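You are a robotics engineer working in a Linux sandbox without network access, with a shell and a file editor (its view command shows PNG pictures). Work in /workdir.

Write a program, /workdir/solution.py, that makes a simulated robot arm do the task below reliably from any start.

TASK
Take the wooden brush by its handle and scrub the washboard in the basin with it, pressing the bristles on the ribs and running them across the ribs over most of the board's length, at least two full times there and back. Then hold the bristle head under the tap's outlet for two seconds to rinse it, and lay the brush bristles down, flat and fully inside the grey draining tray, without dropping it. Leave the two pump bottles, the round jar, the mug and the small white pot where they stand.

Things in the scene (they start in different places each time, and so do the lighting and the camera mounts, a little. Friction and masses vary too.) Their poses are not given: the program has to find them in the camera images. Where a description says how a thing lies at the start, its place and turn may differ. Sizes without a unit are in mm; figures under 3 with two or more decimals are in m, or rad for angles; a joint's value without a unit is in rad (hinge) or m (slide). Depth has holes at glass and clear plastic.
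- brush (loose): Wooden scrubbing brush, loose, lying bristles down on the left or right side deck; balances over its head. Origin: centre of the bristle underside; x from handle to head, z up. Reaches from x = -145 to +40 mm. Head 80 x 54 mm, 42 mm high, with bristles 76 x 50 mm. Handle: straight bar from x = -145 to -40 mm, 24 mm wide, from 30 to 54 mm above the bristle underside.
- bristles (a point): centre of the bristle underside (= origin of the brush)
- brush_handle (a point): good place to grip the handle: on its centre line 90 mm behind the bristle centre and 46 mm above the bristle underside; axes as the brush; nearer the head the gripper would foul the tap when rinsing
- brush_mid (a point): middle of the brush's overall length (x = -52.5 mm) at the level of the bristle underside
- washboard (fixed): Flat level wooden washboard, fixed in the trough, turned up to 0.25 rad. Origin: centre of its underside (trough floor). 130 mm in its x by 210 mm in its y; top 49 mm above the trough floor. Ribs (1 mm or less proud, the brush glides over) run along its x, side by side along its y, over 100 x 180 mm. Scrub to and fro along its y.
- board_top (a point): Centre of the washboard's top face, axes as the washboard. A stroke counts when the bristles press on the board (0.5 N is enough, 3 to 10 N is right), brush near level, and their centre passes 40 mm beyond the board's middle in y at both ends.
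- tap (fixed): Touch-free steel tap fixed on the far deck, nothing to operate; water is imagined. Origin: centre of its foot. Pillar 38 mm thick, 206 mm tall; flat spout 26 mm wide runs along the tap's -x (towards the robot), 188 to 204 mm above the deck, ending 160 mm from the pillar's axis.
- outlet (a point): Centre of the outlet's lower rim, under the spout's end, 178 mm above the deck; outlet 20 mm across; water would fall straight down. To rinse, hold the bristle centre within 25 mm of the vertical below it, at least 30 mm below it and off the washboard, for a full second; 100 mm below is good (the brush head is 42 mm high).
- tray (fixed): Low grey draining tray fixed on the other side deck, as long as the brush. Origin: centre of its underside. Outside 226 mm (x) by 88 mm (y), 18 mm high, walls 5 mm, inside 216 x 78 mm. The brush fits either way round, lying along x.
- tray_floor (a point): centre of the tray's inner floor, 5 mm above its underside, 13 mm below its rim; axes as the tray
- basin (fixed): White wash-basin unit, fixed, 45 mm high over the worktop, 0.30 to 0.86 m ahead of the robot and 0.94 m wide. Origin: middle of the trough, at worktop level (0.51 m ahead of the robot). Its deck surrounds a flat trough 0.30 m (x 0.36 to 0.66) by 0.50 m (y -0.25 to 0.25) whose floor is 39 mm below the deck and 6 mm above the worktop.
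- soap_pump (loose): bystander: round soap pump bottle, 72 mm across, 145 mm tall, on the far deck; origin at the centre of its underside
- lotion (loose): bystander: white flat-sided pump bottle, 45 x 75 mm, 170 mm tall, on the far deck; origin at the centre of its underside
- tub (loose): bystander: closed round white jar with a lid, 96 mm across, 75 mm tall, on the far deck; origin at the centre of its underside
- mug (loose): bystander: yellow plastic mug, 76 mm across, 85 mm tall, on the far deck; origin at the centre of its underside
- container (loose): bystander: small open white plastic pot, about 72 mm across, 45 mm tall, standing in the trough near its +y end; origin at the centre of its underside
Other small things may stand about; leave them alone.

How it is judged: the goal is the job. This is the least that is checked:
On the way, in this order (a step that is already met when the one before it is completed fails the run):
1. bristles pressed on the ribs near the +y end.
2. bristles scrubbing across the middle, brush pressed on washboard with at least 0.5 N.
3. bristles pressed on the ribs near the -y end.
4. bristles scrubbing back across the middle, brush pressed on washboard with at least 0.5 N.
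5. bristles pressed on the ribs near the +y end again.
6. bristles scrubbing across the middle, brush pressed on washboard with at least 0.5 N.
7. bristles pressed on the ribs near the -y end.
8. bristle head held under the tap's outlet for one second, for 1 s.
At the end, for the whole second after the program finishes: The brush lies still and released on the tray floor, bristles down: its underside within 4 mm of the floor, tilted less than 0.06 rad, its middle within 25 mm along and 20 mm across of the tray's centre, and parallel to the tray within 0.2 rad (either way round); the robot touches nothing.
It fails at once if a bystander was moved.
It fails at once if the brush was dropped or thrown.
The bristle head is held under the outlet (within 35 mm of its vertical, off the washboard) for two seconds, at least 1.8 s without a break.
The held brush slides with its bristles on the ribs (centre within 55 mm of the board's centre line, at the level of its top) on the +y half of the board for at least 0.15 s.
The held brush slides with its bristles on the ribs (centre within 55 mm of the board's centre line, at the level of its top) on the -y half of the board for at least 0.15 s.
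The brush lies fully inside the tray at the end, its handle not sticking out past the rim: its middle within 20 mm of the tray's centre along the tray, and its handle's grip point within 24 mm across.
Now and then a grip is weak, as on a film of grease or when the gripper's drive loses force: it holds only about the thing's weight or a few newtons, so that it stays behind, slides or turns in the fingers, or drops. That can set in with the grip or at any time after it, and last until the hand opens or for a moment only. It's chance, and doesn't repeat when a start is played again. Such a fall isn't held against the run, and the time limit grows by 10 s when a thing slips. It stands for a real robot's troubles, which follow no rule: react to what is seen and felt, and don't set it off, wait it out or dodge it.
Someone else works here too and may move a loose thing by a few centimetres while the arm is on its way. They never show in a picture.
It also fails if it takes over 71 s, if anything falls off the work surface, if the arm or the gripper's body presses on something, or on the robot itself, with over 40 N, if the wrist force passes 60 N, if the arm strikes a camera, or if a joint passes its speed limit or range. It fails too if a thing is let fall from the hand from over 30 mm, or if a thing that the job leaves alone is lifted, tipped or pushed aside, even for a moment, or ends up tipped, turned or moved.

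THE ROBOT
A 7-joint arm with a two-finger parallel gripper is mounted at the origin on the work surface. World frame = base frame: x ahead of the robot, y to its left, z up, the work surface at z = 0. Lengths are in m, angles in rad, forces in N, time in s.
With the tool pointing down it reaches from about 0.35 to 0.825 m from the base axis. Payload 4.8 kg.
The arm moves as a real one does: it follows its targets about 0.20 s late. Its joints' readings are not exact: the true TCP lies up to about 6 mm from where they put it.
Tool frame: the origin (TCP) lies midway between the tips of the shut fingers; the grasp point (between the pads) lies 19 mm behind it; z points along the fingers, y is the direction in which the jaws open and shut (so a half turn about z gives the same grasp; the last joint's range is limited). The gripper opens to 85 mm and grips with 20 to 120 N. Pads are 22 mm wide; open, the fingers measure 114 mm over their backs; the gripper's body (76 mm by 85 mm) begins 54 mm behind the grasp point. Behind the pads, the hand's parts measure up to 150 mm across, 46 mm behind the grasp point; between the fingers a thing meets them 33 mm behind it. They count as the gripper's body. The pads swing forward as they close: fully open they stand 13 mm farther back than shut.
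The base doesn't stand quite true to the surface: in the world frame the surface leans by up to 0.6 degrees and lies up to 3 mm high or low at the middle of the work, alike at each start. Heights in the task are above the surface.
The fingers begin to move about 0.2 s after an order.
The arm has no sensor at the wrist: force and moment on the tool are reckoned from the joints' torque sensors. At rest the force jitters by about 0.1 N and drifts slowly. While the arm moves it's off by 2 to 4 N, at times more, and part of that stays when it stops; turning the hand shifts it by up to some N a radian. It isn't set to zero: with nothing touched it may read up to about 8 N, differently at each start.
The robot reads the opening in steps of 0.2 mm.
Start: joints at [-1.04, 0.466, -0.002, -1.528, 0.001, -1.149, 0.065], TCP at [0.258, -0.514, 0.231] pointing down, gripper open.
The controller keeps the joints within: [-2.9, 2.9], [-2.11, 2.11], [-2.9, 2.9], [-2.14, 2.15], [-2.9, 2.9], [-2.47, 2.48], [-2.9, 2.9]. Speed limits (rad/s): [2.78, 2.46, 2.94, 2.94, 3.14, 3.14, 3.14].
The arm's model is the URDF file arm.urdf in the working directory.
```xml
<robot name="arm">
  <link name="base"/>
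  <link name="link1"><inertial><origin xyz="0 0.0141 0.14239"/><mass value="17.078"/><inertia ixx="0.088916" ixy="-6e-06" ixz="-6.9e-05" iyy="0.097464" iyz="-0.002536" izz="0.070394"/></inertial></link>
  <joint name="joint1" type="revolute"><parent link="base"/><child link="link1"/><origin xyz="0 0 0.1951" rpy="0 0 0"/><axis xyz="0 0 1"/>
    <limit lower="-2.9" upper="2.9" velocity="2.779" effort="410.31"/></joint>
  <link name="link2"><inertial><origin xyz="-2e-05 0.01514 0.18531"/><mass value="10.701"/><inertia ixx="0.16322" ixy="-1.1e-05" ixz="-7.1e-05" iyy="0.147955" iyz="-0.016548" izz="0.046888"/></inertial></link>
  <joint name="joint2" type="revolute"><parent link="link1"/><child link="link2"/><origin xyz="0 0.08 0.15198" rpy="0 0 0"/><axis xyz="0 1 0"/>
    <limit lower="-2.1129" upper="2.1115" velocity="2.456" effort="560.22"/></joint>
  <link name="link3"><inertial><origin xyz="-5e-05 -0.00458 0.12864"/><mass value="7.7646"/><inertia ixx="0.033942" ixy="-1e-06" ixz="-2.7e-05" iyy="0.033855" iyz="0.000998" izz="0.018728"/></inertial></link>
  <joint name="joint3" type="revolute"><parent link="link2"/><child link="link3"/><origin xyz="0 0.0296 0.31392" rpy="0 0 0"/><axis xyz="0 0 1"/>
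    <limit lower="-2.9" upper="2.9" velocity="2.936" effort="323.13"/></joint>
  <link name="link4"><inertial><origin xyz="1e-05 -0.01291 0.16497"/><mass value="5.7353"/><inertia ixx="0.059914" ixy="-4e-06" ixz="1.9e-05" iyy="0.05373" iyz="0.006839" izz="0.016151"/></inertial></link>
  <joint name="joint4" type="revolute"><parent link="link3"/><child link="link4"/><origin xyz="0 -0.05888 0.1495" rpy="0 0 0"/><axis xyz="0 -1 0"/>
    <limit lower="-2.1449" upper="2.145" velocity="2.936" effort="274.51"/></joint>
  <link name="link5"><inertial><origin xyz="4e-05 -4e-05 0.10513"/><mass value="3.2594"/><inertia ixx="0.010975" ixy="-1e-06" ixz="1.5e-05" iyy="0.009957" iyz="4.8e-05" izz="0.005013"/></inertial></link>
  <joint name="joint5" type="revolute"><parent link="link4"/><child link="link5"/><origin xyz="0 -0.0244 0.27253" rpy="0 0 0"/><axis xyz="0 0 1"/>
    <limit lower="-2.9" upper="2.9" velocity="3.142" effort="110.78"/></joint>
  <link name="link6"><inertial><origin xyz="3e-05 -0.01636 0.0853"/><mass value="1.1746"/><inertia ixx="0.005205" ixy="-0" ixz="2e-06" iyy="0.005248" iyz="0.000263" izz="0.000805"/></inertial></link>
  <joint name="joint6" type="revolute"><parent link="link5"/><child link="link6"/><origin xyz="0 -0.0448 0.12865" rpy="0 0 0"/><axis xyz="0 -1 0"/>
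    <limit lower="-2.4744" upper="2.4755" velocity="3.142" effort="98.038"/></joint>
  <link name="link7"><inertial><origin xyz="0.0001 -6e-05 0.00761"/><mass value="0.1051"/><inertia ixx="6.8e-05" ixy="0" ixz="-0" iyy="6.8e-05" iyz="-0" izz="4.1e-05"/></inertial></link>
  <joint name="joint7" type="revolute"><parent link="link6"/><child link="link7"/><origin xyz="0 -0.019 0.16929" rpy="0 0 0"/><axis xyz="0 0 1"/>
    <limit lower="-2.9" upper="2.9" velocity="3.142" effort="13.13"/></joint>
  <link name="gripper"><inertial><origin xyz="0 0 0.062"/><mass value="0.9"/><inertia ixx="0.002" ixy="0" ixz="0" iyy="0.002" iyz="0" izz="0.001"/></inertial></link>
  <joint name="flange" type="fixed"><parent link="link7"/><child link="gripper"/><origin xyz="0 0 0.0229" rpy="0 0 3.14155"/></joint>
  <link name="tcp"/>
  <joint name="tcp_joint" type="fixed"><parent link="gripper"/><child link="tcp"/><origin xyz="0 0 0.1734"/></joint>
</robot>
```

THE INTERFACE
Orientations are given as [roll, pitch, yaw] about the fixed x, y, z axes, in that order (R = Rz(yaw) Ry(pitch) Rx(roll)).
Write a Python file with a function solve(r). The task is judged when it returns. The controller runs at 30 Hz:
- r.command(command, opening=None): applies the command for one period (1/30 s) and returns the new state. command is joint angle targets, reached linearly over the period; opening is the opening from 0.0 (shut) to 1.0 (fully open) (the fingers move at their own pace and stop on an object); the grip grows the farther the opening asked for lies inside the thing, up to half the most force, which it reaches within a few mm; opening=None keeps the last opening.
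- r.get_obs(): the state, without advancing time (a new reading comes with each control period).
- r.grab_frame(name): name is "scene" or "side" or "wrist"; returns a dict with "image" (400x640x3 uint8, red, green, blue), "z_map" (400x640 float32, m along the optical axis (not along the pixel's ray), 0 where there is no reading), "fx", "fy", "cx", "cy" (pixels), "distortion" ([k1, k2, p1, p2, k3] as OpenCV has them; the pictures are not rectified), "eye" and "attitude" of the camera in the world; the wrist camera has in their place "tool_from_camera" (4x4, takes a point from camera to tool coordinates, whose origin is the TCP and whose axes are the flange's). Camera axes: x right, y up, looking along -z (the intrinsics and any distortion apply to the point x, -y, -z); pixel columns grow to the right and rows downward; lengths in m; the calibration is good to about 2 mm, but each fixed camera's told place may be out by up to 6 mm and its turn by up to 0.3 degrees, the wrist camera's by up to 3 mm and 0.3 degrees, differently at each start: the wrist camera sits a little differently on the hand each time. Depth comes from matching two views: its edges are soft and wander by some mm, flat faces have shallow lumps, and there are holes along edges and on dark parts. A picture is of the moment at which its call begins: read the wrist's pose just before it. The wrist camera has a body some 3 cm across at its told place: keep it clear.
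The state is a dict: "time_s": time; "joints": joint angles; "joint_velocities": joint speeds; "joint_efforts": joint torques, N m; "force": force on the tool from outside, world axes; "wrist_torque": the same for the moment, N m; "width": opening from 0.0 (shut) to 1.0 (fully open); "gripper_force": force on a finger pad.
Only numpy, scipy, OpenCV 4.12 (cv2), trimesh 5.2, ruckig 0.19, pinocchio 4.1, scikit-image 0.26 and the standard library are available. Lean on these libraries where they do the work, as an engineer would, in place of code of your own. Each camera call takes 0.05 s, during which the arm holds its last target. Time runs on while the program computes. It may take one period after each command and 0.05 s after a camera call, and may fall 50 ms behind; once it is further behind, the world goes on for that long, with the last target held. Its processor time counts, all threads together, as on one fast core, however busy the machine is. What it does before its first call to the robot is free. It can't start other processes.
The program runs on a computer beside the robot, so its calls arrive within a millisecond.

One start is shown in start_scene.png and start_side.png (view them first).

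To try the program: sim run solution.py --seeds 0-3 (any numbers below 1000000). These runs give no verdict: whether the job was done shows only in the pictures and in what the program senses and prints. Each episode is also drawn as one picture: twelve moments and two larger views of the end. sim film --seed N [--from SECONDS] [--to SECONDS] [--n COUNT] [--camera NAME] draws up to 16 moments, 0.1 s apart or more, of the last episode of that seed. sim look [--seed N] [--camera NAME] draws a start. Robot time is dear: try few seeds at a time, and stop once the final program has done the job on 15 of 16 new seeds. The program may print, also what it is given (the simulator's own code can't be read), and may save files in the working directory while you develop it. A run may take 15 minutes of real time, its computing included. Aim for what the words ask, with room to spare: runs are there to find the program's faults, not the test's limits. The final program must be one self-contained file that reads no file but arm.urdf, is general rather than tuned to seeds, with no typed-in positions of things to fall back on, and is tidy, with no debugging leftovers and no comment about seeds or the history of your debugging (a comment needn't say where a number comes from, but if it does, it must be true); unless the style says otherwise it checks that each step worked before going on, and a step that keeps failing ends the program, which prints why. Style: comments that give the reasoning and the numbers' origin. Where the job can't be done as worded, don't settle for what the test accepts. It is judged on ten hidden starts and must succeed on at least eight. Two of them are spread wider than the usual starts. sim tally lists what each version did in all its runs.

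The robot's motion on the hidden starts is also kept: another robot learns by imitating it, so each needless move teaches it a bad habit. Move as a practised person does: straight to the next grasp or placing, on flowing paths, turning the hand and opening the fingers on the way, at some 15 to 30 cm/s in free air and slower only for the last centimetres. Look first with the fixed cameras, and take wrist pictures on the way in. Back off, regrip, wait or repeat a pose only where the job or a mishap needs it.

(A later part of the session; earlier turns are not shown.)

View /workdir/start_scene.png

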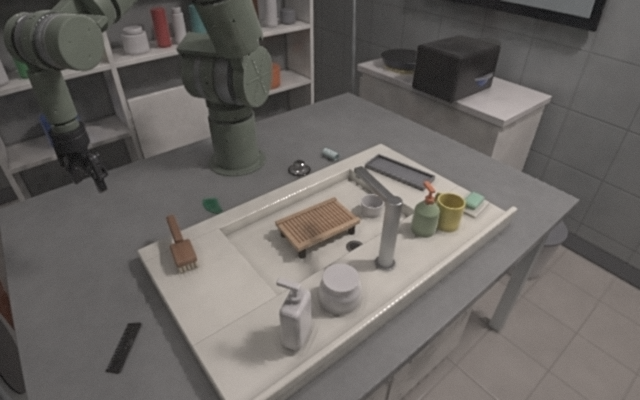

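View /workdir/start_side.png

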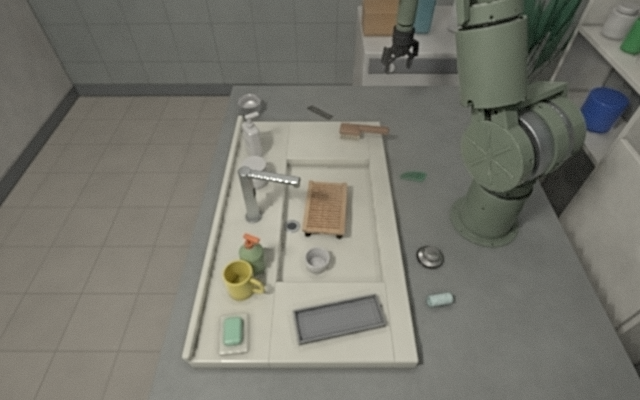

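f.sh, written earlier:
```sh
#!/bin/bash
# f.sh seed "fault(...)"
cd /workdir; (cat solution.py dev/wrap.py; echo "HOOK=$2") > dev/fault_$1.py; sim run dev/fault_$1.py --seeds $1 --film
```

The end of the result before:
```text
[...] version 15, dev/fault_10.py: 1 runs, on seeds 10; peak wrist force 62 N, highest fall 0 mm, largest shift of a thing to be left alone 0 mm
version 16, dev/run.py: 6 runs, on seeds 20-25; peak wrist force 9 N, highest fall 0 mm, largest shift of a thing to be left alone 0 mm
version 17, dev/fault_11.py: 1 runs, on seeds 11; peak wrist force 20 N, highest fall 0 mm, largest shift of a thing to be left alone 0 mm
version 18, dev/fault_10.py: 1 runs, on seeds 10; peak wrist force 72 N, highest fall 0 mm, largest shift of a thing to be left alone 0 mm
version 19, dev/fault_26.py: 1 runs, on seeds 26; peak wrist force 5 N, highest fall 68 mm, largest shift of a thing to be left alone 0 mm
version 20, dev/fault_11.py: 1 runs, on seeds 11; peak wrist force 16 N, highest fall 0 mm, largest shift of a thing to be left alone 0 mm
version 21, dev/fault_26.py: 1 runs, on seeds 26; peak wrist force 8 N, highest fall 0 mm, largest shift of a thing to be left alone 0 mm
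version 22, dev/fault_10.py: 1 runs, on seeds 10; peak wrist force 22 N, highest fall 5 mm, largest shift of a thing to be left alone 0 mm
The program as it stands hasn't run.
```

```bash
cd /workdir; sed -n 1098,1150p solution.py; awk 'length>100{print FILENAME": "FNR": "length}' solution.py; ls -t data | head -5
```

```text
            if not arm.has_handle():
                return
            self.look_at_slipped()

        droop, zero, level = self.droop(self.held), np.mean(arm.wrenches, axis=0)[2], 0.0
        if droop > 0.8:
            # Standing on end it has no give, so its height must be felt, not only seen.
            arm.path.add(raised(hand_with(droop), 0.008), 0.05, ramp=0.25)
            arm.run()
            zero = np.mean(arm.wrenches, axis=0)[2]
            for _ in range(round(0.016 / 0.008 / DT)):              # 16 mm at 8 mm/s
                if arm.wrench[2] - zero < 2.0:
                    arm.step((0, 0, -0.008 * DT))
            arm.halt()
            level = arm.path.goal[2] - hand_with(droop)[2, 3]
        # Swing the handle down about the lowest edge until the brush is flat, easing off a load.
        for angle in np.linspace(droop, min(droop, 0), 1 + int(max(droop, 0) / 0.2 + 0.9)):
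            arm.path.add(raised(hand_with(angle), level * (angle > 0.3)), 0.09, ramp=0.25)
        while arm.path.remaining > 0:
            force = arm.wrench[2] - zero
            arm.step((0, 0, PRESS_GAIN * DT * max(force - 8, 0)), force)
            if force > 18 or not arm.has_handle():
                arm.halt()
        self.held = inv(hand_with(min(droop, 0))) @ spot

    def search(self):
        """Rise and find the brush, by the wrist camera or else by the fixed ones."""
        arm = self.arm
        place = arm.path.goal
        # From 0.17 m over the deck the wrist camera takes in all of the brush and its surroundings.
        above = pose((*place[:2], max(place[2], DECK_Z + 0.17)), (0, min(place[4], 0), place[5]))
        arm.path.add(above, NEAR_SPEED)
        arm.run()
        arm.run_for(LAG)
        brush = self.brush_in_wrist_view(arm.look(), self.brush, 0.3)
        if brush is None:
            brush = self.brush_in_fixed_views(self.fixed_views(), range(6))
        if brush is None:
            raise Mishap("the brush was not found lying upright")
        self.brush = brush


def solve(r):
    try:
        Job(r).run()
    except Failure as failure:
        print(f"Stopped: {failure}")
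solution.py: 680: 101
solution.py: 955: 101
run_16421178.pkl
run_16403217.pkl
run_16385322.pkl
run_16254236.pkl
run_16250338.pkl
```

```bash
cd /workdir; python - <<E
from pathlib import Path
s=Path('solution.py').read_text()
old="""        arm.halt()
        arm.run_for(LAG)
        if self.held is not None and arm.has_handle():
"""
new="""        arm.halt()
        if self.held is not None:
            # A head that swings right down needs room, or it wedges the tail against the palm.
            height = arm.hand[2, 3] - self.ground_under(arm.hand[None, :3, 3])[0]
            if 0.11 < height < HANGING_ROOM:
                place = arm.path.goal
                arm.path.add(raised(pose(place[:3], place[3:6]), HANGING_ROOM - height),
                             TRAVEL_SPEED, ramp=LAG)
        arm.run_for(LAG)
        if self.held is not None and arm.has_handle():
"""
print(old in s)
E
cat dev/ed.py; python - <<E
import pickle,numpy as np,sys
sys.path.insert(0,'/workdir')
import solution as S, pinocchio as pin
np.set_printoptions(precision=3,suppress=True,linewidth=170)
m=pin.buildModelFromUrdf('arm.urdf');d=m.createData();t=m.getFrameId('tcp')
def fk(q):
    pin.framesForwardKinematics(m,d,np.array(q));return d.oMf[t].translation.copy()
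import glob,os
for f in sorted(glob.glob('data/run_*.pkl'),key=os.path.getmtime)[-4:]:
    L,F,M=pickle.load(open(f,'rb'));print(f,L[-1][2]['time_s'],[(a,round(b,1)) for a,b,c in M if 'stroke' not in a][:12])
E
```

```text
True
class Ed:
    def __enter__(s):s.s=open('solution.py').read();return s
    def rep(s,a,b):
        assert s.s.count(a)==1,(s.s.count(a),a)
        s.s=s.s.replace(a,b)
    def between(s,a,b,new):
        i=s.s.index(a);j=s.s.index(b,i);s.s=s.s[:i]+new+s.s[j:]
    def __exit__(s,t,*a):
        if t is None:open('solution.py','w').write(s.s)
data/run_16254236.pkl 12.9917 [('survey', 0.0), ('/survey', 0.0), ('pick', 0.0), ('/pick', 5.1), ('scrub', 5.1), ('/scrub', 7.1), ('recover', 7.1), ('release', 7.4), ('/release', 7.7), ('search', 7.7), ('/search', 8.7), ('/recover', 8.7)]
data/run_16385322.pkl 6.8917 [('survey', 0.0), ('/survey', 0.0), ('pick', 0.0), ('/pick', 5.3), ('scrub', 5.3), ('/scrub', 6.5), ('recover', 6.5), ('put_down', 6.7), ('/put_down', 6.9), ('/recover', 6.9)]
data/run_16403217.pkl 21.7417 [('survey', 0.0), ('/survey', 0.0), ('pick', 0.0), ('/pick', 5.1), ('scrub', 5.1), ('measure_board', 7.1), ('/measure_board', 7.1), ('/scrub', 13.7), ('rinse', 13.7), ('/rinse', 17.4), ('lay', 17.4), ('release', 20.6)]
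data/run_16421178.pkl 35.2667 [('survey', 0.0), ('/survey', 0.0), ('pick', 0.0), ('/pick', 5.2), ('scrub', 5.2), ('/scrub', 5.6), ('recover', 5.6), ('put_down', 5.8), ('/put_down', 6.6), ('release', 6.6), ('/release', 6.9), ('/recover', 7.1)]
```

```bash
cd /workdir; python - <<E
import pickle,numpy as np,sys
sys.path.insert(0,'/workdir')
import pinocchio as pin
np.set_printoptions(precision=3,suppress=True,linewidth=170)
m=pin.buildModelFromUrdf('arm.urdf');d=m.createData();t=m.getFrameId('tcp')
def fk(q):
    pin.framesForwardKinematics(m,d,np.array(q));return d.oMf[t].translation.copy()
L,F,M=pickle.load(open('data/run_16385322.pkl','rb'))
for q,op,o in L:
    if o['time_s']>5.2:print('%.2f'%o['time_s'],fk(q),fk(o['joints']),np.array(o['force']).round(1),round(o['width']*85,1))
print([(n,o['time_s']) for n,o,f in F])
E
```

```text
5.21 [0.491 0.412 0.072] [0.491 0.413 0.072] [ 0.5  1.7 -0.9] 28.1
5.24 [0.491 0.412 0.072] [0.491 0.413 0.072] [1.8 4.  1.9] 23.1
5.28 [0.491 0.413 0.072] [0.491 0.413 0.072] [0.9 1.4 4.4] 22.9
5.31 [0.491 0.413 0.073] [0.491 0.413 0.072] [0.8 1.4 4.1] 22.9
5.34 [0.491 0.413 0.076] [0.491 0.413 0.072] [1.1 1.3 3.7] 22.9
5.38 [0.492 0.414 0.081] [0.491 0.413 0.072] [1.  1.4 3.9] 22.9
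5.41 [0.494 0.417 0.085] [0.491 0.413 0.072] [0.8 1.3 4. ] 22.9
5.44 [0.494 0.418 0.087] [0.491 0.413 0.072] [1.2 1.3 2.6] 22.9
5.47 [0.493 0.418 0.088] [0.491 0.413 0.072] [ 0.3  1.5 -2.5] 22.9
5.51 [0.493 0.417 0.091] [0.491 0.413 0.073] [ 0.2  1.7 -3.4] 22.9
5.54 [0.492 0.416 0.095] [0.491 0.413 0.074] [ 0.6  2.3 -3.1] 23.6
5.58 [0.492 0.415 0.099] [0.491 0.413 0.076] [-0.1  1.4 -3.5] 23.7
5.61 [0.492 0.415 0.105] [0.49  0.412 0.078] [-0.3  0.8 -2.7] 23.7
5.64 [0.491 0.414 0.111] [0.49  0.411 0.081] [ 0.1  1.9 -2.6] 23.7
5.67 [0.491 0.414 0.117] [0.49  0.41  0.084] [ 0.1  0.3 -3.9] 23.7
5.71 [0.49  0.413 0.122] [0.489 0.41  0.088] [-0.3  0.7 -5.1] 23.7
5.74 [0.49  0.412 0.129] [0.489 0.41  0.093] [ 1.3 -0.3 -3.3] 23.7
5.78 [0.489 0.41  0.135] [0.489 0.411 0.099] [-0.5  0.6 -2. ] 23.7
5.81 [0.488 0.408 0.141] [0.49  0.411 0.105] [ 0.4  0.2 -3.7] 23.7
5.89 [0.483 0.4   0.143] [0.49  0.411 0.12 ] [-0.9 -0.4 -1.5] 23.7
5.92 [0.482 0.396 0.147] [0.489 0.411 0.126] [ 0.   1.5 -1.3] 23.7
5.96 [0.481 0.39  0.151] [0.489 0.41  0.131] [ 0.9  1.3 -1.7] 23.7
5.99 [0.481 0.385 0.154] [0.488 0.41  0.136] [-0.3  2.4 -2. ] 23.7
6.03 [0.48  0.379 0.156] [0.487 0.41  0.141] [-0.7  3.2 -2.8] 23.7
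6.06 [0.48  0.371 0.157] [0.486 0.409 0.145] [ 0.2  3.2 -2.1] 23.7
6.09 [0.479 0.363 0.158] [0.485 0.406 0.149] [-2.2  3.8 -2.2] 23.7
6.12 [0.478 0.354 0.159] [0.484 0.403 0.152] [-2.6  3.9 -2.5] 23.7
6.16 [0.477 0.346 0.161] [0.483 0.397 0.154] [-0.5  2.9 -1.4] 23.7
6.19 [0.476 0.337 0.162] [0.482 0.39  0.156] [-1.   5.  -1.8] 23.7
6.22 [0.475 0.328 0.163] [0.48  0.381 0.157] [ 0.2  2.  -2. ] 23.7
6.26 [0.474 0.319 0.164] [0.479 0.373 0.159] [-1.3  2.4 -2.5] 23.7
6.29 [0.472 0.309 0.164] [0.478 0.365 0.16 ] [-2.7  2.4 -2. ] 23.7
6.33 [0.471 0.3   0.165] [0.477 0.357 0.162] [ 0.8  1.3 -1.8] 23.7
6.36 [0.47  0.291 0.166] [0.476 0.348 0.163] [-0.2  2.7 -2.4] 23.7
6.39 [0.468 0.282 0.167] [0.476 0.339 0.165] [-0.1  1.5 -1.9] 23.7
6.42 [0.467 0.273 0.168] [0.475 0.33  0.166] [ 0.2  2.9 -1.3] 23.7
6.46 [0.466 0.264 0.169] [0.473 0.321 0.167] [ 0.4  1.2 -3.2] 23.7
6.49 [0.465 0.255 0.17 ] [0.472 0.312 0.168] [-1.   2.3 -2.1] 23.9
6.58 [0.483 0.268 0.167] [0.469 0.289 0.171] [ 0.1  1.  -2.7] 23.9
6.61 [0.465 0.256 0.176] [0.468 0.28  0.172] [-0.5  1.4 -2.2] 23.9
6.64 [0.475 0.263 0.165] [0.468 0.273 0.174] [-3.9  1.  -2.6] 23.9
6.67 [0.475 0.263 0.167] [0.468 0.269 0.175] [-3.1  0.1 -2.5] 23.9
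6.71 [0.474 0.262 0.168] [0.469 0.266 0.176] [-1.5 -1.  -5.5] 23.9
6.74 [0.474 0.262 0.169] [0.471 0.265 0.177] [-0.3  1.5 -2.3] 23.9
6.83 [0.473 0.262 0.169] [0.472 0.264 0.175] [ 0.5  3.  -0.4] 23.9
6.86 [0.473 0.261 0.17 ] [0.472 0.264 0.174] [2.2 3.7 6.2] 23.9
6.89 [0.473 0.261 0.171] [0.472 0.264 0.172] [ 4.2  3.  21.6] 23.9
[('scene', 0.0), ('side', 0.05), ('wrist', 3.2583), ('wrist', 3.9417), ('wrist', 4.5583), ('wrist', 5.8083), ('wrist', 6.4917), ('wrist', 6.7417)]
```

```bash
cd /workdir; PYTHONPATH=dev python - <<'E'
from ed import Ed
with Ed() as e:
    e.rep('''    """A step went wrong in a way that a fresh look and a fresh grip may mend."""
''','''    """A step went wrong in a way that a fresh look and a fresh grip may mend."""


class Slip(Mishap):
    """The brush is turning in the fingers, or is about to."""
''')
    e.rep('raise Mishap("the grip gave way")','raise Slip("the grip gave way")')
    e.rep('raise Mishap("the brush slipped in the fingers")','raise Slip("the brush slipped in the fingers")')
    e.rep('''RINSE_TIME = 2.3 ''','''# The pads' height that lets a head swing right down: its toe is 138 mm from them, and the brush
# may have slid a little too. With less, it wedges between the ground and the palm.
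HANGING_ROOM = 0.165
RINSE_TIME = 2.3 ''')
    e.rep('''                elif self.recover():''','''                elif self.recover(mishaps[-1]):''')
    e.rep('''                mishaps.append(str(mishap))
''','''                mishaps.append(mishap)
''')
    e.rep('''mishaps[-3:] == [str(mishap)] * 3:''','''[*map(str, mishaps[-3:])] == [str(mishap)] * 3:''')
    e.rep('''    def recover(self):''','''    def recover(self, mishap):''')
    e.rep('''        arm.halt()
        arm.run_for(LAG)
        if self.held is not None and arm.has_handle():
''','''        arm.halt()
        hand = arm.path.goal_pose
        short = self.ground_under(hand[None, :3, 3])[0] + HANGING_ROOM - hand[2, 3]
        # From lower down the head lands on a slant. 30 mm up keeps a rinsed head off the outlet.
        if isinstance(mishap, Slip) and 0 < short < 0.05:
            arm.path.add(raised(hand, min(short, 0.03)), TRAVEL_SPEED, ramp=LAG)
        arm.run_for(LAG)
        if self.held is not None and arm.has_handle():
''')
    e.rep('''    @property
    def remaining(self):''','''    @property
    def goal_pose(self):
        return pose(self.goal[:3], self.goal[3:6])

    @property
    def remaining(self):''')
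    e.rep('''        place = arm.path.goal
        now = pose(place[:3], place[3:6]) @ self.held
''','''        now = arm.path.goal_pose @ self.held
''')
    e.rep('''        place = arm.path.goal
        arm.path.add(raised(pose(place[:3], place[3:6]), 0.08), TRAVEL_SPEED)
''','''        arm.path.add(raised(arm.path.goal_pose, 0.08), TRAVEL_SPEED)
''')
    e.rep('''            # High enough for a head that swings right down on the way: its toe is 136 mm away.
            above = hand_with(self.droop(self.held))
            above[2, 3] = spot[2, 3] + 0.155
            if above[2, 3] > arm.hand[2, 3]:
                arm.path.add(raised(arm.hand, above[2, 3] - arm.hand[2, 3]), NEAR_SPEED)
''','''            above = hand_with(self.droop(self.held))
            above[2, 3] = spot[2, 3] + HANGING_ROOM         # it may swing further on the way
            lift = above[2, 3] - arm.path.goal[2]
            if lift > 0.005:
                arm.path.add(raised(arm.path.goal_pose, lift), NEAR_SPEED)
''')
    e.rep('''        if brush is not None and tilt(brush) < 0.05:                # it lies flat; the rest is noise''','''        if brush is not None and tilt(brush) < 0.05:            # it lies flat; the rest is noise''')
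    e.rep('''        top = local[(box_distance(local[:, :2], BOARD_SIZE / 2) < -0.02) & (abs(local[:, 2]) < 0.02)]
''','''        well_inside = box_distance(local[:, :2], BOARD_SIZE / 2) < -0.02
        top = local[well_inside & (abs(local[:, 2]) < 0.02)]
''')
E
awk 'length>100{print FILENAME": "FNR": "length}' solution.py; dev/f.sh 11 "fault('scrub',0.0,1.5,True)"
```

```text
seed 11: ran (33.11 s, 0.21 s of it while the program computed)
  peaks (forces smoothed over 0.04 s; joint_speed as a share of its limit): {'wrist_N': 7.91, 'joint_speed': 0.29}
  printed:
    5.7 FAULT
    6.9 s: the brush slipped in the fingers
    DONE 31.8
    fixed brush [0.5822 0.3855 0.0464] -0.28 tray [ 0.574  -0.366   0.0488] -0.18 board [ 0.532  -0.024   0.0552] outlet [ 0.5849 -0.0439]
    brush [0.5743 0.3875 0.0463] [ 0.      0.     -0.2426] lean -0.12
    release: brush in tray frame [-0.1804  0.7454  0.0031]
    brush [0.532  0.3987 0.0465] [ 0.      0.     -0.2858] lean -0.12
    board z 0.0557
    release: brush in tray frame [ 0.0004  0.0001 -0.0005]
    tray [ 0.5673 -0.3752  0.0474] -0.18  final [ 0.0036 -0.0004 -0.0002] [ 0.     -0.      0.0005] True
    6.2:-0.133 6.9:-0.645 7.2:-1.294 8.6:-1.458 15.6:-0.130 16.3:-0.131 17.0:-0.130 24.2:-0.082 25.2:-0.084 25.5:-0.083 25.9:-0.082 26.2:-0.082 26.6:-0.083 26.9:-0.084 27.3:-0.085 28.3:-0.085 28.6:-0.084
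    /workdir/data/run_16567259.pkl
    felt while stroking: pct [1.1 2.4 6.5 7.9 8.6] in 3-10: 0.92 strokes 3.9
seed 11 drawn, picture: /workdir/pics/film_41_11.png
1 run
```

View /workdir/pics/film_41_11.png

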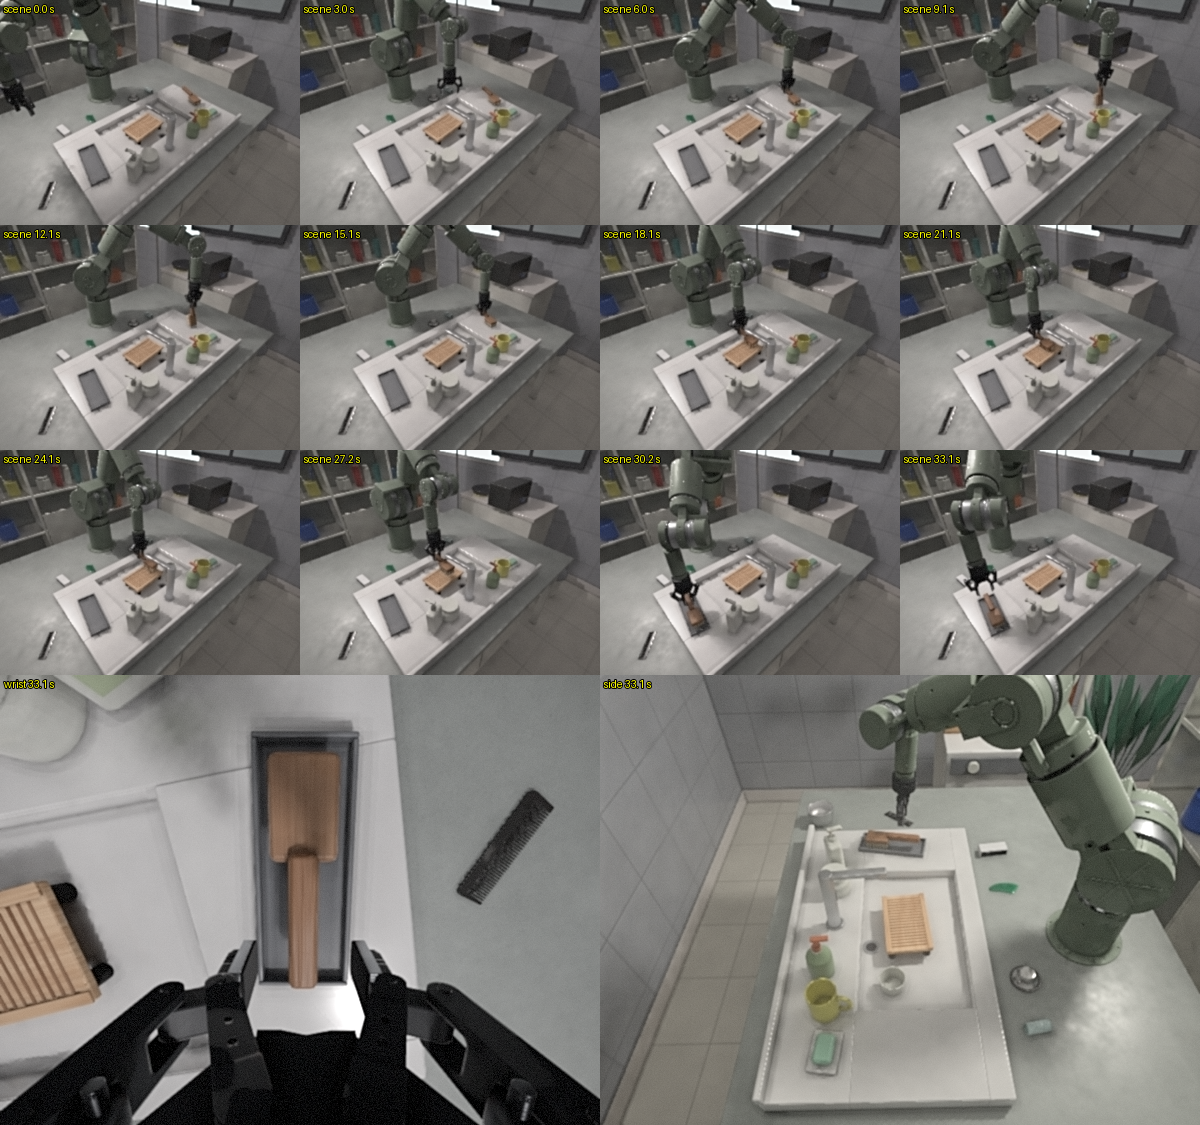

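```bash
cd /workdir; python - <<'E'
import ast,re
s=open('solution.py').read();t=ast.parse(s)
names=set()
for n in ast.walk(t):
    if isinstance(n,(ast.FunctionDef,ast.ClassDef)):names.add(n.name)
    if isinstance(n,ast.Name) and isinstance(n.ctx,ast.Store):names.add(n.id)
    if isinstance(n,ast.alias):names.add((n.asname or n.name))
    if isinstance(n,ast.Attribute) and isinstance(n.ctx,ast.Store):names.add(n.attr)
print([n for n in names if len(re.findall(r'\b'+re.escape(n)+r'\b',s))<2])
import pickle,glob,os,numpy as np,types
src=s.replace('    if best[0] < 0.12','    SC.setdefault(name,[]).append(best[0]/np.abs(template).sum())\n    if best[0] < 0.12')
M=types.ModuleType('m');M.SC={};exec(src,M.__dict__)
for f in sorted(glob.glob('data/run_*.pkl'),key=os.path.getmtime)[-26:]:
    L,F,_=pickle.load(open(f,'rb'))
    v=[M.View(x[2]) for x in F[:2]]
    for w in v:w.fit_deck()
    M.find_board(v);M.find_tap(v)
    g=[o for q,op,o in L if op is not None and op<.1]
    if not g:continue
    side=np.sign(g[0]['joints'][0]+.1)
    try:M.find_tray(v,-side)
    except Exception as e:print(e)
for k,x in M.SC.items():print(k,np.round([min(x),max(x)],2))
E
grep -n -i "seed\|debug\|TODO\|print" solution.py
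```

```text
[]
washboard [0.64 0.84]
tap [0.49 0.6 ]
tray [0.35 0.82]
279:        # Only the tray's footprint looks dark both at the level of its foot and of its rim.
640:                print(f"{self.arm.state['time_s']:.1f} s: {mishap}")
1159:        print(f"Stopped: {failure}")
```

```bash
cd /workdir; PYTHONPATH=dev python - <<'E'
from ed import Ed
with Ed() as e:
    e.rep('''        print(f"Stopped: {failure}")
''','''        print(f"Stopped: {failure}")
    else:
        print("Done: the board is scrubbed, and the rinsed brush lies in the tray")
''')
E
sim run solution.py --seeds 100-103
```

```text
seed 100: ran (27.12 s, 0.23 s of it while the program computed)
  peaks (forces smoothed over 0.04 s; joint_speed as a share of its limit): {'wrist_N': 7.38, 'joint_speed': 0.36}
  printed:
    5.8 s: the brush slipped in the fingers
    Done: the board is scrubbed, and the rinsed brush lies in the tray
seed 101: ran (21.12 s, 0.2 s of it while the program computed)
  peaks (forces smoothed over 0.04 s; joint_speed as a share of its limit): {'wrist_N': 9.82, 'joint_speed': 0.31}
  printed:
    Done: the board is scrubbed, and the rinsed brush lies in the tray
seed 102: ran (23.5 s, 0.2 s of it while the program computed)
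  peaks (forces smoothed over 0.04 s; joint_speed as a share of its limit): {'wrist_N': 8.36, 'joint_speed': 0.26}; upsets: ['brush was moved 26 mm at 3.3 s']
  printed:
    Done: the board is scrubbed, and the rinsed brush lies in the tray
seed 103: ran (21.25 s, 0.2 s of it while the program computed)
  peaks (forces smoothed over 0.04 s; joint_speed as a share of its limit): {'wrist_N': 10.17, 'joint_speed': 0.38}; upsets: ['brush was moved 18 mm at 1.5 s']
  printed:
    Done: the board is scrubbed, and the rinsed brush lies in the tray
seed 100 drawn, picture: /workdir/pics/film_45_100.png
seed 101 drawn, picture: /workdir/pics/film_45_101.png
seed 102 drawn, picture: /workdir/pics/film_45_102.png
seed 103 drawn, picture: /workdir/pics/film_45_103.png
4 run
```

```bash
cd /workdir; sim film --seed 100 --from 4.6 --to 10.6 --n 16 --camera wrist; sim tally | tail -3
```

View /workdir/pics/film_45_100.png

```text
picture: /workdir/pics/part_3_100.png
version 22, dev/fault_10.py: 1 runs, on seeds 10; peak wrist force 22 N, highest fall 5 mm, largest shift of a thing to be left alone 0 mm
version 23, dev/fault_11.py: 1 runs, on seeds 11; peak wrist force 8 N, highest fall 0 mm, largest shift of a thing to be left alone 0 mm
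version 24, solution.py as it stands: 4 runs, on seeds 100-103; peak wrist force 10 N, highest fall 0 mm, largest shift of a thing to be left alone 0 mm
```

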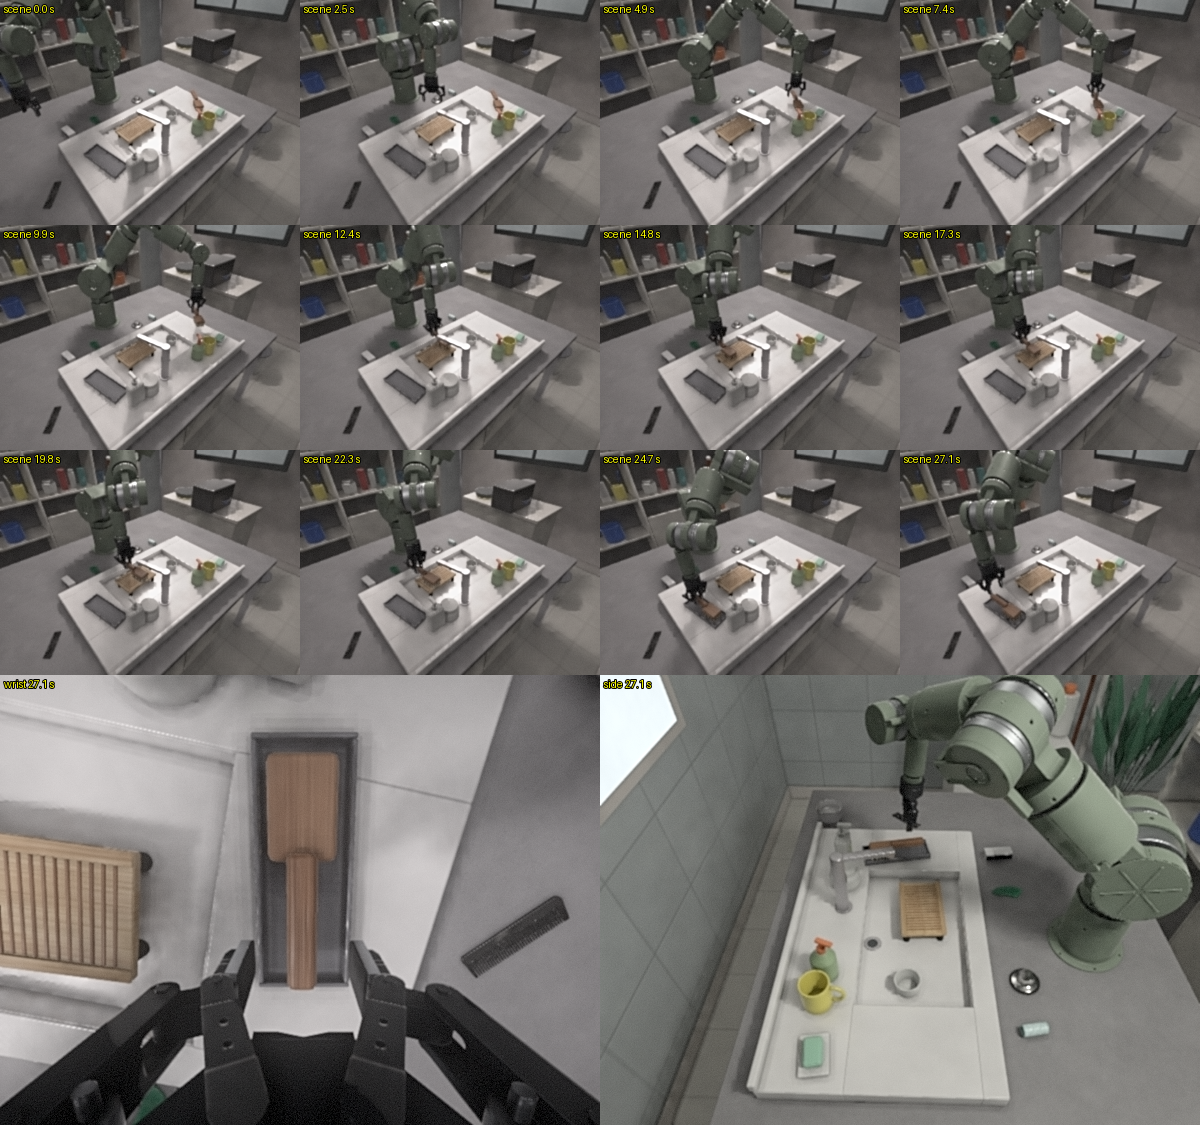

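View /workdir/pics/part_3_100.png

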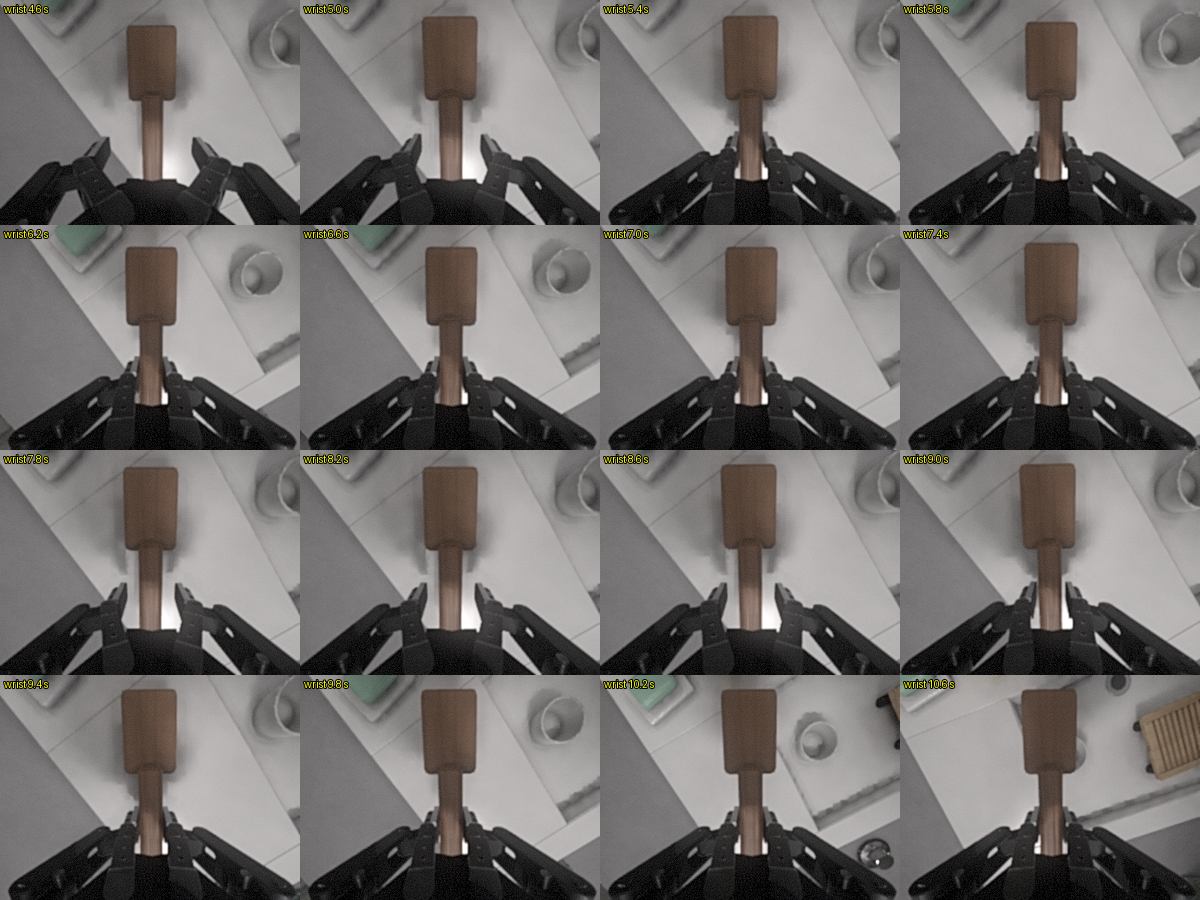

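```bash
cd /workdir; cat > dev/ends.py <<'E'
import sys,cv2,glob,os,numpy as np
ims=[]
for s in sys.argv[1:]:
    f=max(glob.glob(f'pics/film_*_{s}.png'),key=os.path.getmtime);im=cv2.imread(f)
    top=cv2.resize(np.hstack([im[225:450],im[450:675,:600]]),(1200,150),interpolation=cv2.INTER_AREA)
    b=cv2.resize(im[675:],(800,300),interpolation=cv2.INTER_AREA);cv2.putText(b,s,(5,40),0,1,(0,0,255),2);ims.append(b)
while len(ims)%2:ims.append(ims[0]*0)
cv2.imwrite('pics/ends.png',np.vstack([np.hstack(ims[i:i+2]) for i in range(0,len(ims),2)]))
E
sim run solution.py --seeds 104-107; python dev/ends.py 101 102 103 104 105 106 107
```

View /workdir/pics/ends.png

```text
seed 104: ran (23.36 s, 0.21 s of it while the program computed)
  peaks (forces smoothed over 0.04 s; joint_speed as a share of its limit): {'wrist_N': 7.79, 'joint_speed': 0.31}
  printed:
    Done: the board is scrubbed, and the rinsed brush lies in the tray
seed 105: ran (22.44 s, 0.24 s of it while the program computed)
  peaks (forces smoothed over 0.04 s; joint_speed as a share of its limit): {'wrist_N': 12.48, 'joint_speed': 0.27}; upsets: ['brush was moved 29 mm at 3.3 s']
  printed:
    Done: the board is scrubbed, and the rinsed brush lies in the tray
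seed 106: ran (23.79 s, 0.23 s of it while the program computed)
  peaks (forces smoothed over 0.04 s; joint_speed as a share of its limit): {'wrist_N': 8.66, 'joint_speed': 0.39}
  printed:
    3.3 s: the grip gave way
    Done: the board is scrubbed, and the rinsed brush lies in the tray
seed 107: ran (23.2 s, 0.22 s of it while the program computed)
  peaks (forces smoothed over 0.04 s; joint_speed as a share of its limit): {'wrist_N': 6.79, 'joint_speed': 0.26}
  printed:
    Done: the board is scrubbed, and the rinsed brush lies in the tray
seed 104 drawn, picture: /workdir/pics/film_49_104.png
seed 105 drawn, picture: /workdir/pics/film_49_105.png
seed 106 drawn, picture: /workdir/pics/film_49_106.png
seed 107 drawn, picture: /workdir/pics/film_49_107.png
4 run
```

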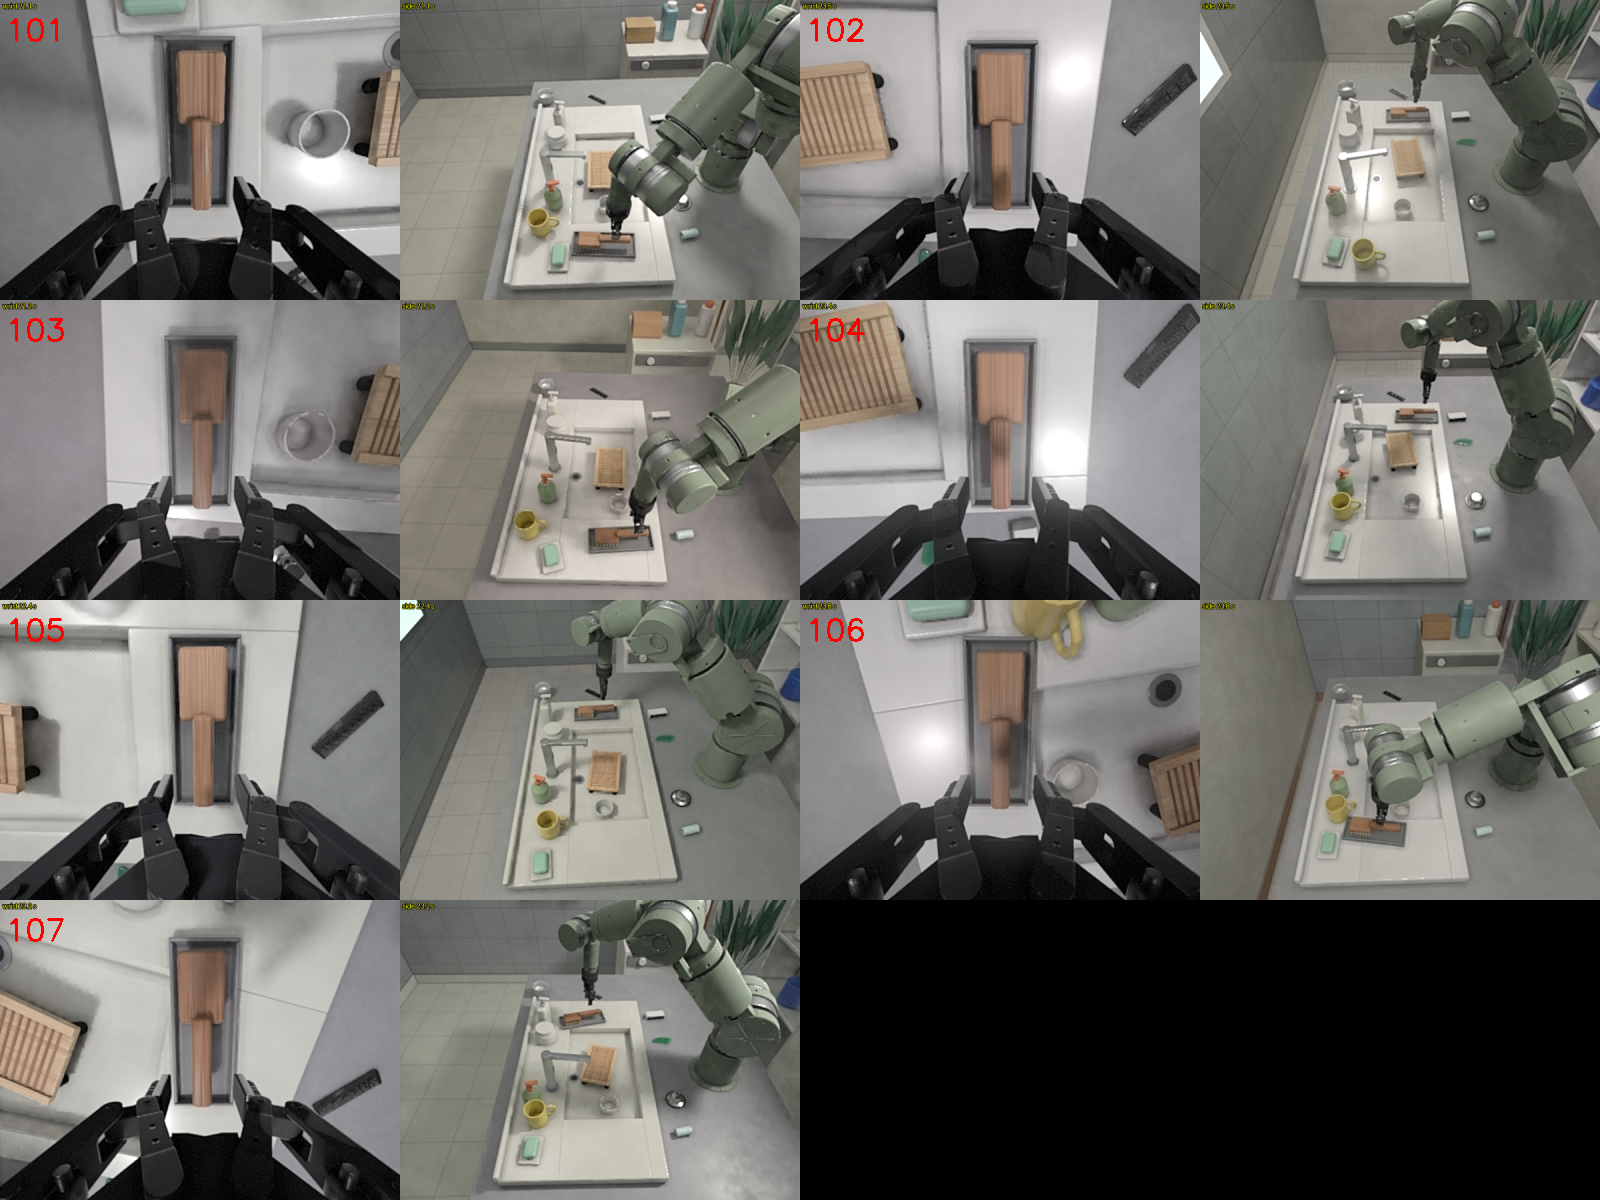

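```bash
cd /workdir; sim run solution.py --seeds 108-111
```

```text
seed 108: ran (4.32 s, 0.2 s of it while the program computed)
  peaks (forces smoothed over 0.04 s; joint_speed as a share of its limit): {'wrist_N': 1.4, 'joint_speed': 0.25}; upsets: ['brush was moved 27 mm at 3.0 s']
  printed:
    Stopped: the brush has fallen over or turned round, and cannot be taken
seed 109: ran (21.12 s, 0.2 s of it while the program computed)
  peaks (forces smoothed over 0.04 s; joint_speed as a share of its limit): {'wrist_N': 8.36, 'joint_speed': 0.34}
  printed:
    Done: the board is scrubbed, and the rinsed brush lies in the tray
seed 110: ran (23.83 s, 0.18 s of it while the program computed)
  peaks (forces smoothed over 0.04 s; joint_speed as a share of its limit): {'wrist_N': 9.1, 'joint_speed': 0.36}
  printed:
    Done: the board is scrubbed, and the rinsed brush lies in the tray
seed 111: ran (23.36 s, 0.21 s of it while the program computed)
  peaks (forces smoothed over 0.04 s; joint_speed as a share of its limit): {'wrist_N': 10.35, 'joint_speed': 0.25}
  printed:
    Done: the board is scrubbed, and the rinsed brush lies in the tray
seed 108 drawn, picture: /workdir/pics/film_53_108.png
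seed 109 drawn, picture: /workdir/pics/film_53_109.png
seed 110 drawn, picture: /workdir/pics/film_53_110.png
seed 111 drawn, picture: /workdir/pics/film_53_111.png
4 run
```

```bash
cd /workdir; cat solution.py dev/wrap.py > dev/run.py; sim run dev/run.py --seeds 108; cat dev/t5.py; f=$(ls -t data/run_*.pkl | head -1); python dev/t5.py $f 0 5
```

View /workdir/pics/film_53_108.png

```text
seed 108: ran (4.35 s, 0.23 s of it while the program computed)
  peaks (forces smoothed over 0.04 s; joint_speed as a share of its limit): {'wrist_N': 1.4, 'joint_speed': 0.25}; upsets: ['brush was moved 27 mm at 3.0 s']
  printed:
    Stopped: the brush has fallen over or turned round, and cannot be taken
    fixed brush [0.4958 0.2989 0.0475] -0.37 tray [ 0.56  -0.334  0.048] 0.20 board [ 0.504  -0.086   0.0548] outlet [0.5651 0.0579]
    
    /workdir/data/run_16784352.pkl
seed 108 drawn, picture: /workdir/pics/film_54_108.png
1 run
import sys;sys.path.insert(0,'.')
from solution import *
import pickle,glob,time
np.set_printoptions(precision=4,suppress=True,linewidth=170)
def setup(fn):
    log,fr,M=pickle.load(open(fn,'rb'))
    class Stub:
        def get_obs(s):return fr[0][1]
        def grab_frame(s,n):return fr[n=='side'][2]
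    j=Job(Stub());j.survey()
    vs=[(o['time_s'],View(F,j.arm.tool_at(o['joints']).homogeneous@inv(HAND_TO_TOOL))) for n,o,F in fr if n=='wrist']
    return j,vs,log
if __name__=='__main__':
  j,vs,log=setup(sys.argv[1]);ims=[]
  for t,v in vs:
    if float(sys.argv[2])<t<float(sys.argv[3]):
        j.held=inv(j.grip);h=j.see_held(v);print('%.2f'%t,None if h is None else (inv(h)[:3,3],rpy_of(inv(h))))
        im=v.rgb[...,::-1].copy();cv2.putText(im,'%.2f'%t,(5,30),0,1,(0,0,255),2)
        w=apply(inv(v.camera),j.loose_wood(v.points(4,True)))
        if len(w):
            for p in cv2.projectPoints(w,np.zeros(3),np.zeros(3),v.K,v.distortion)[0][:,0]:cv2.circle(im,(int(p[0]),int(p[1])),1,(255,0,0),-1)
        ims.append(cv2.resize(im,None,fx=.75,fy=.75))
  while len(ims)%4:ims.append(ims[0]*0)
  cv2.imwrite('pics/w.png',np.vstack([np.hstack(ims[i:i+4]) for i in range(0,len(ims),4)]))
3.00 None
```

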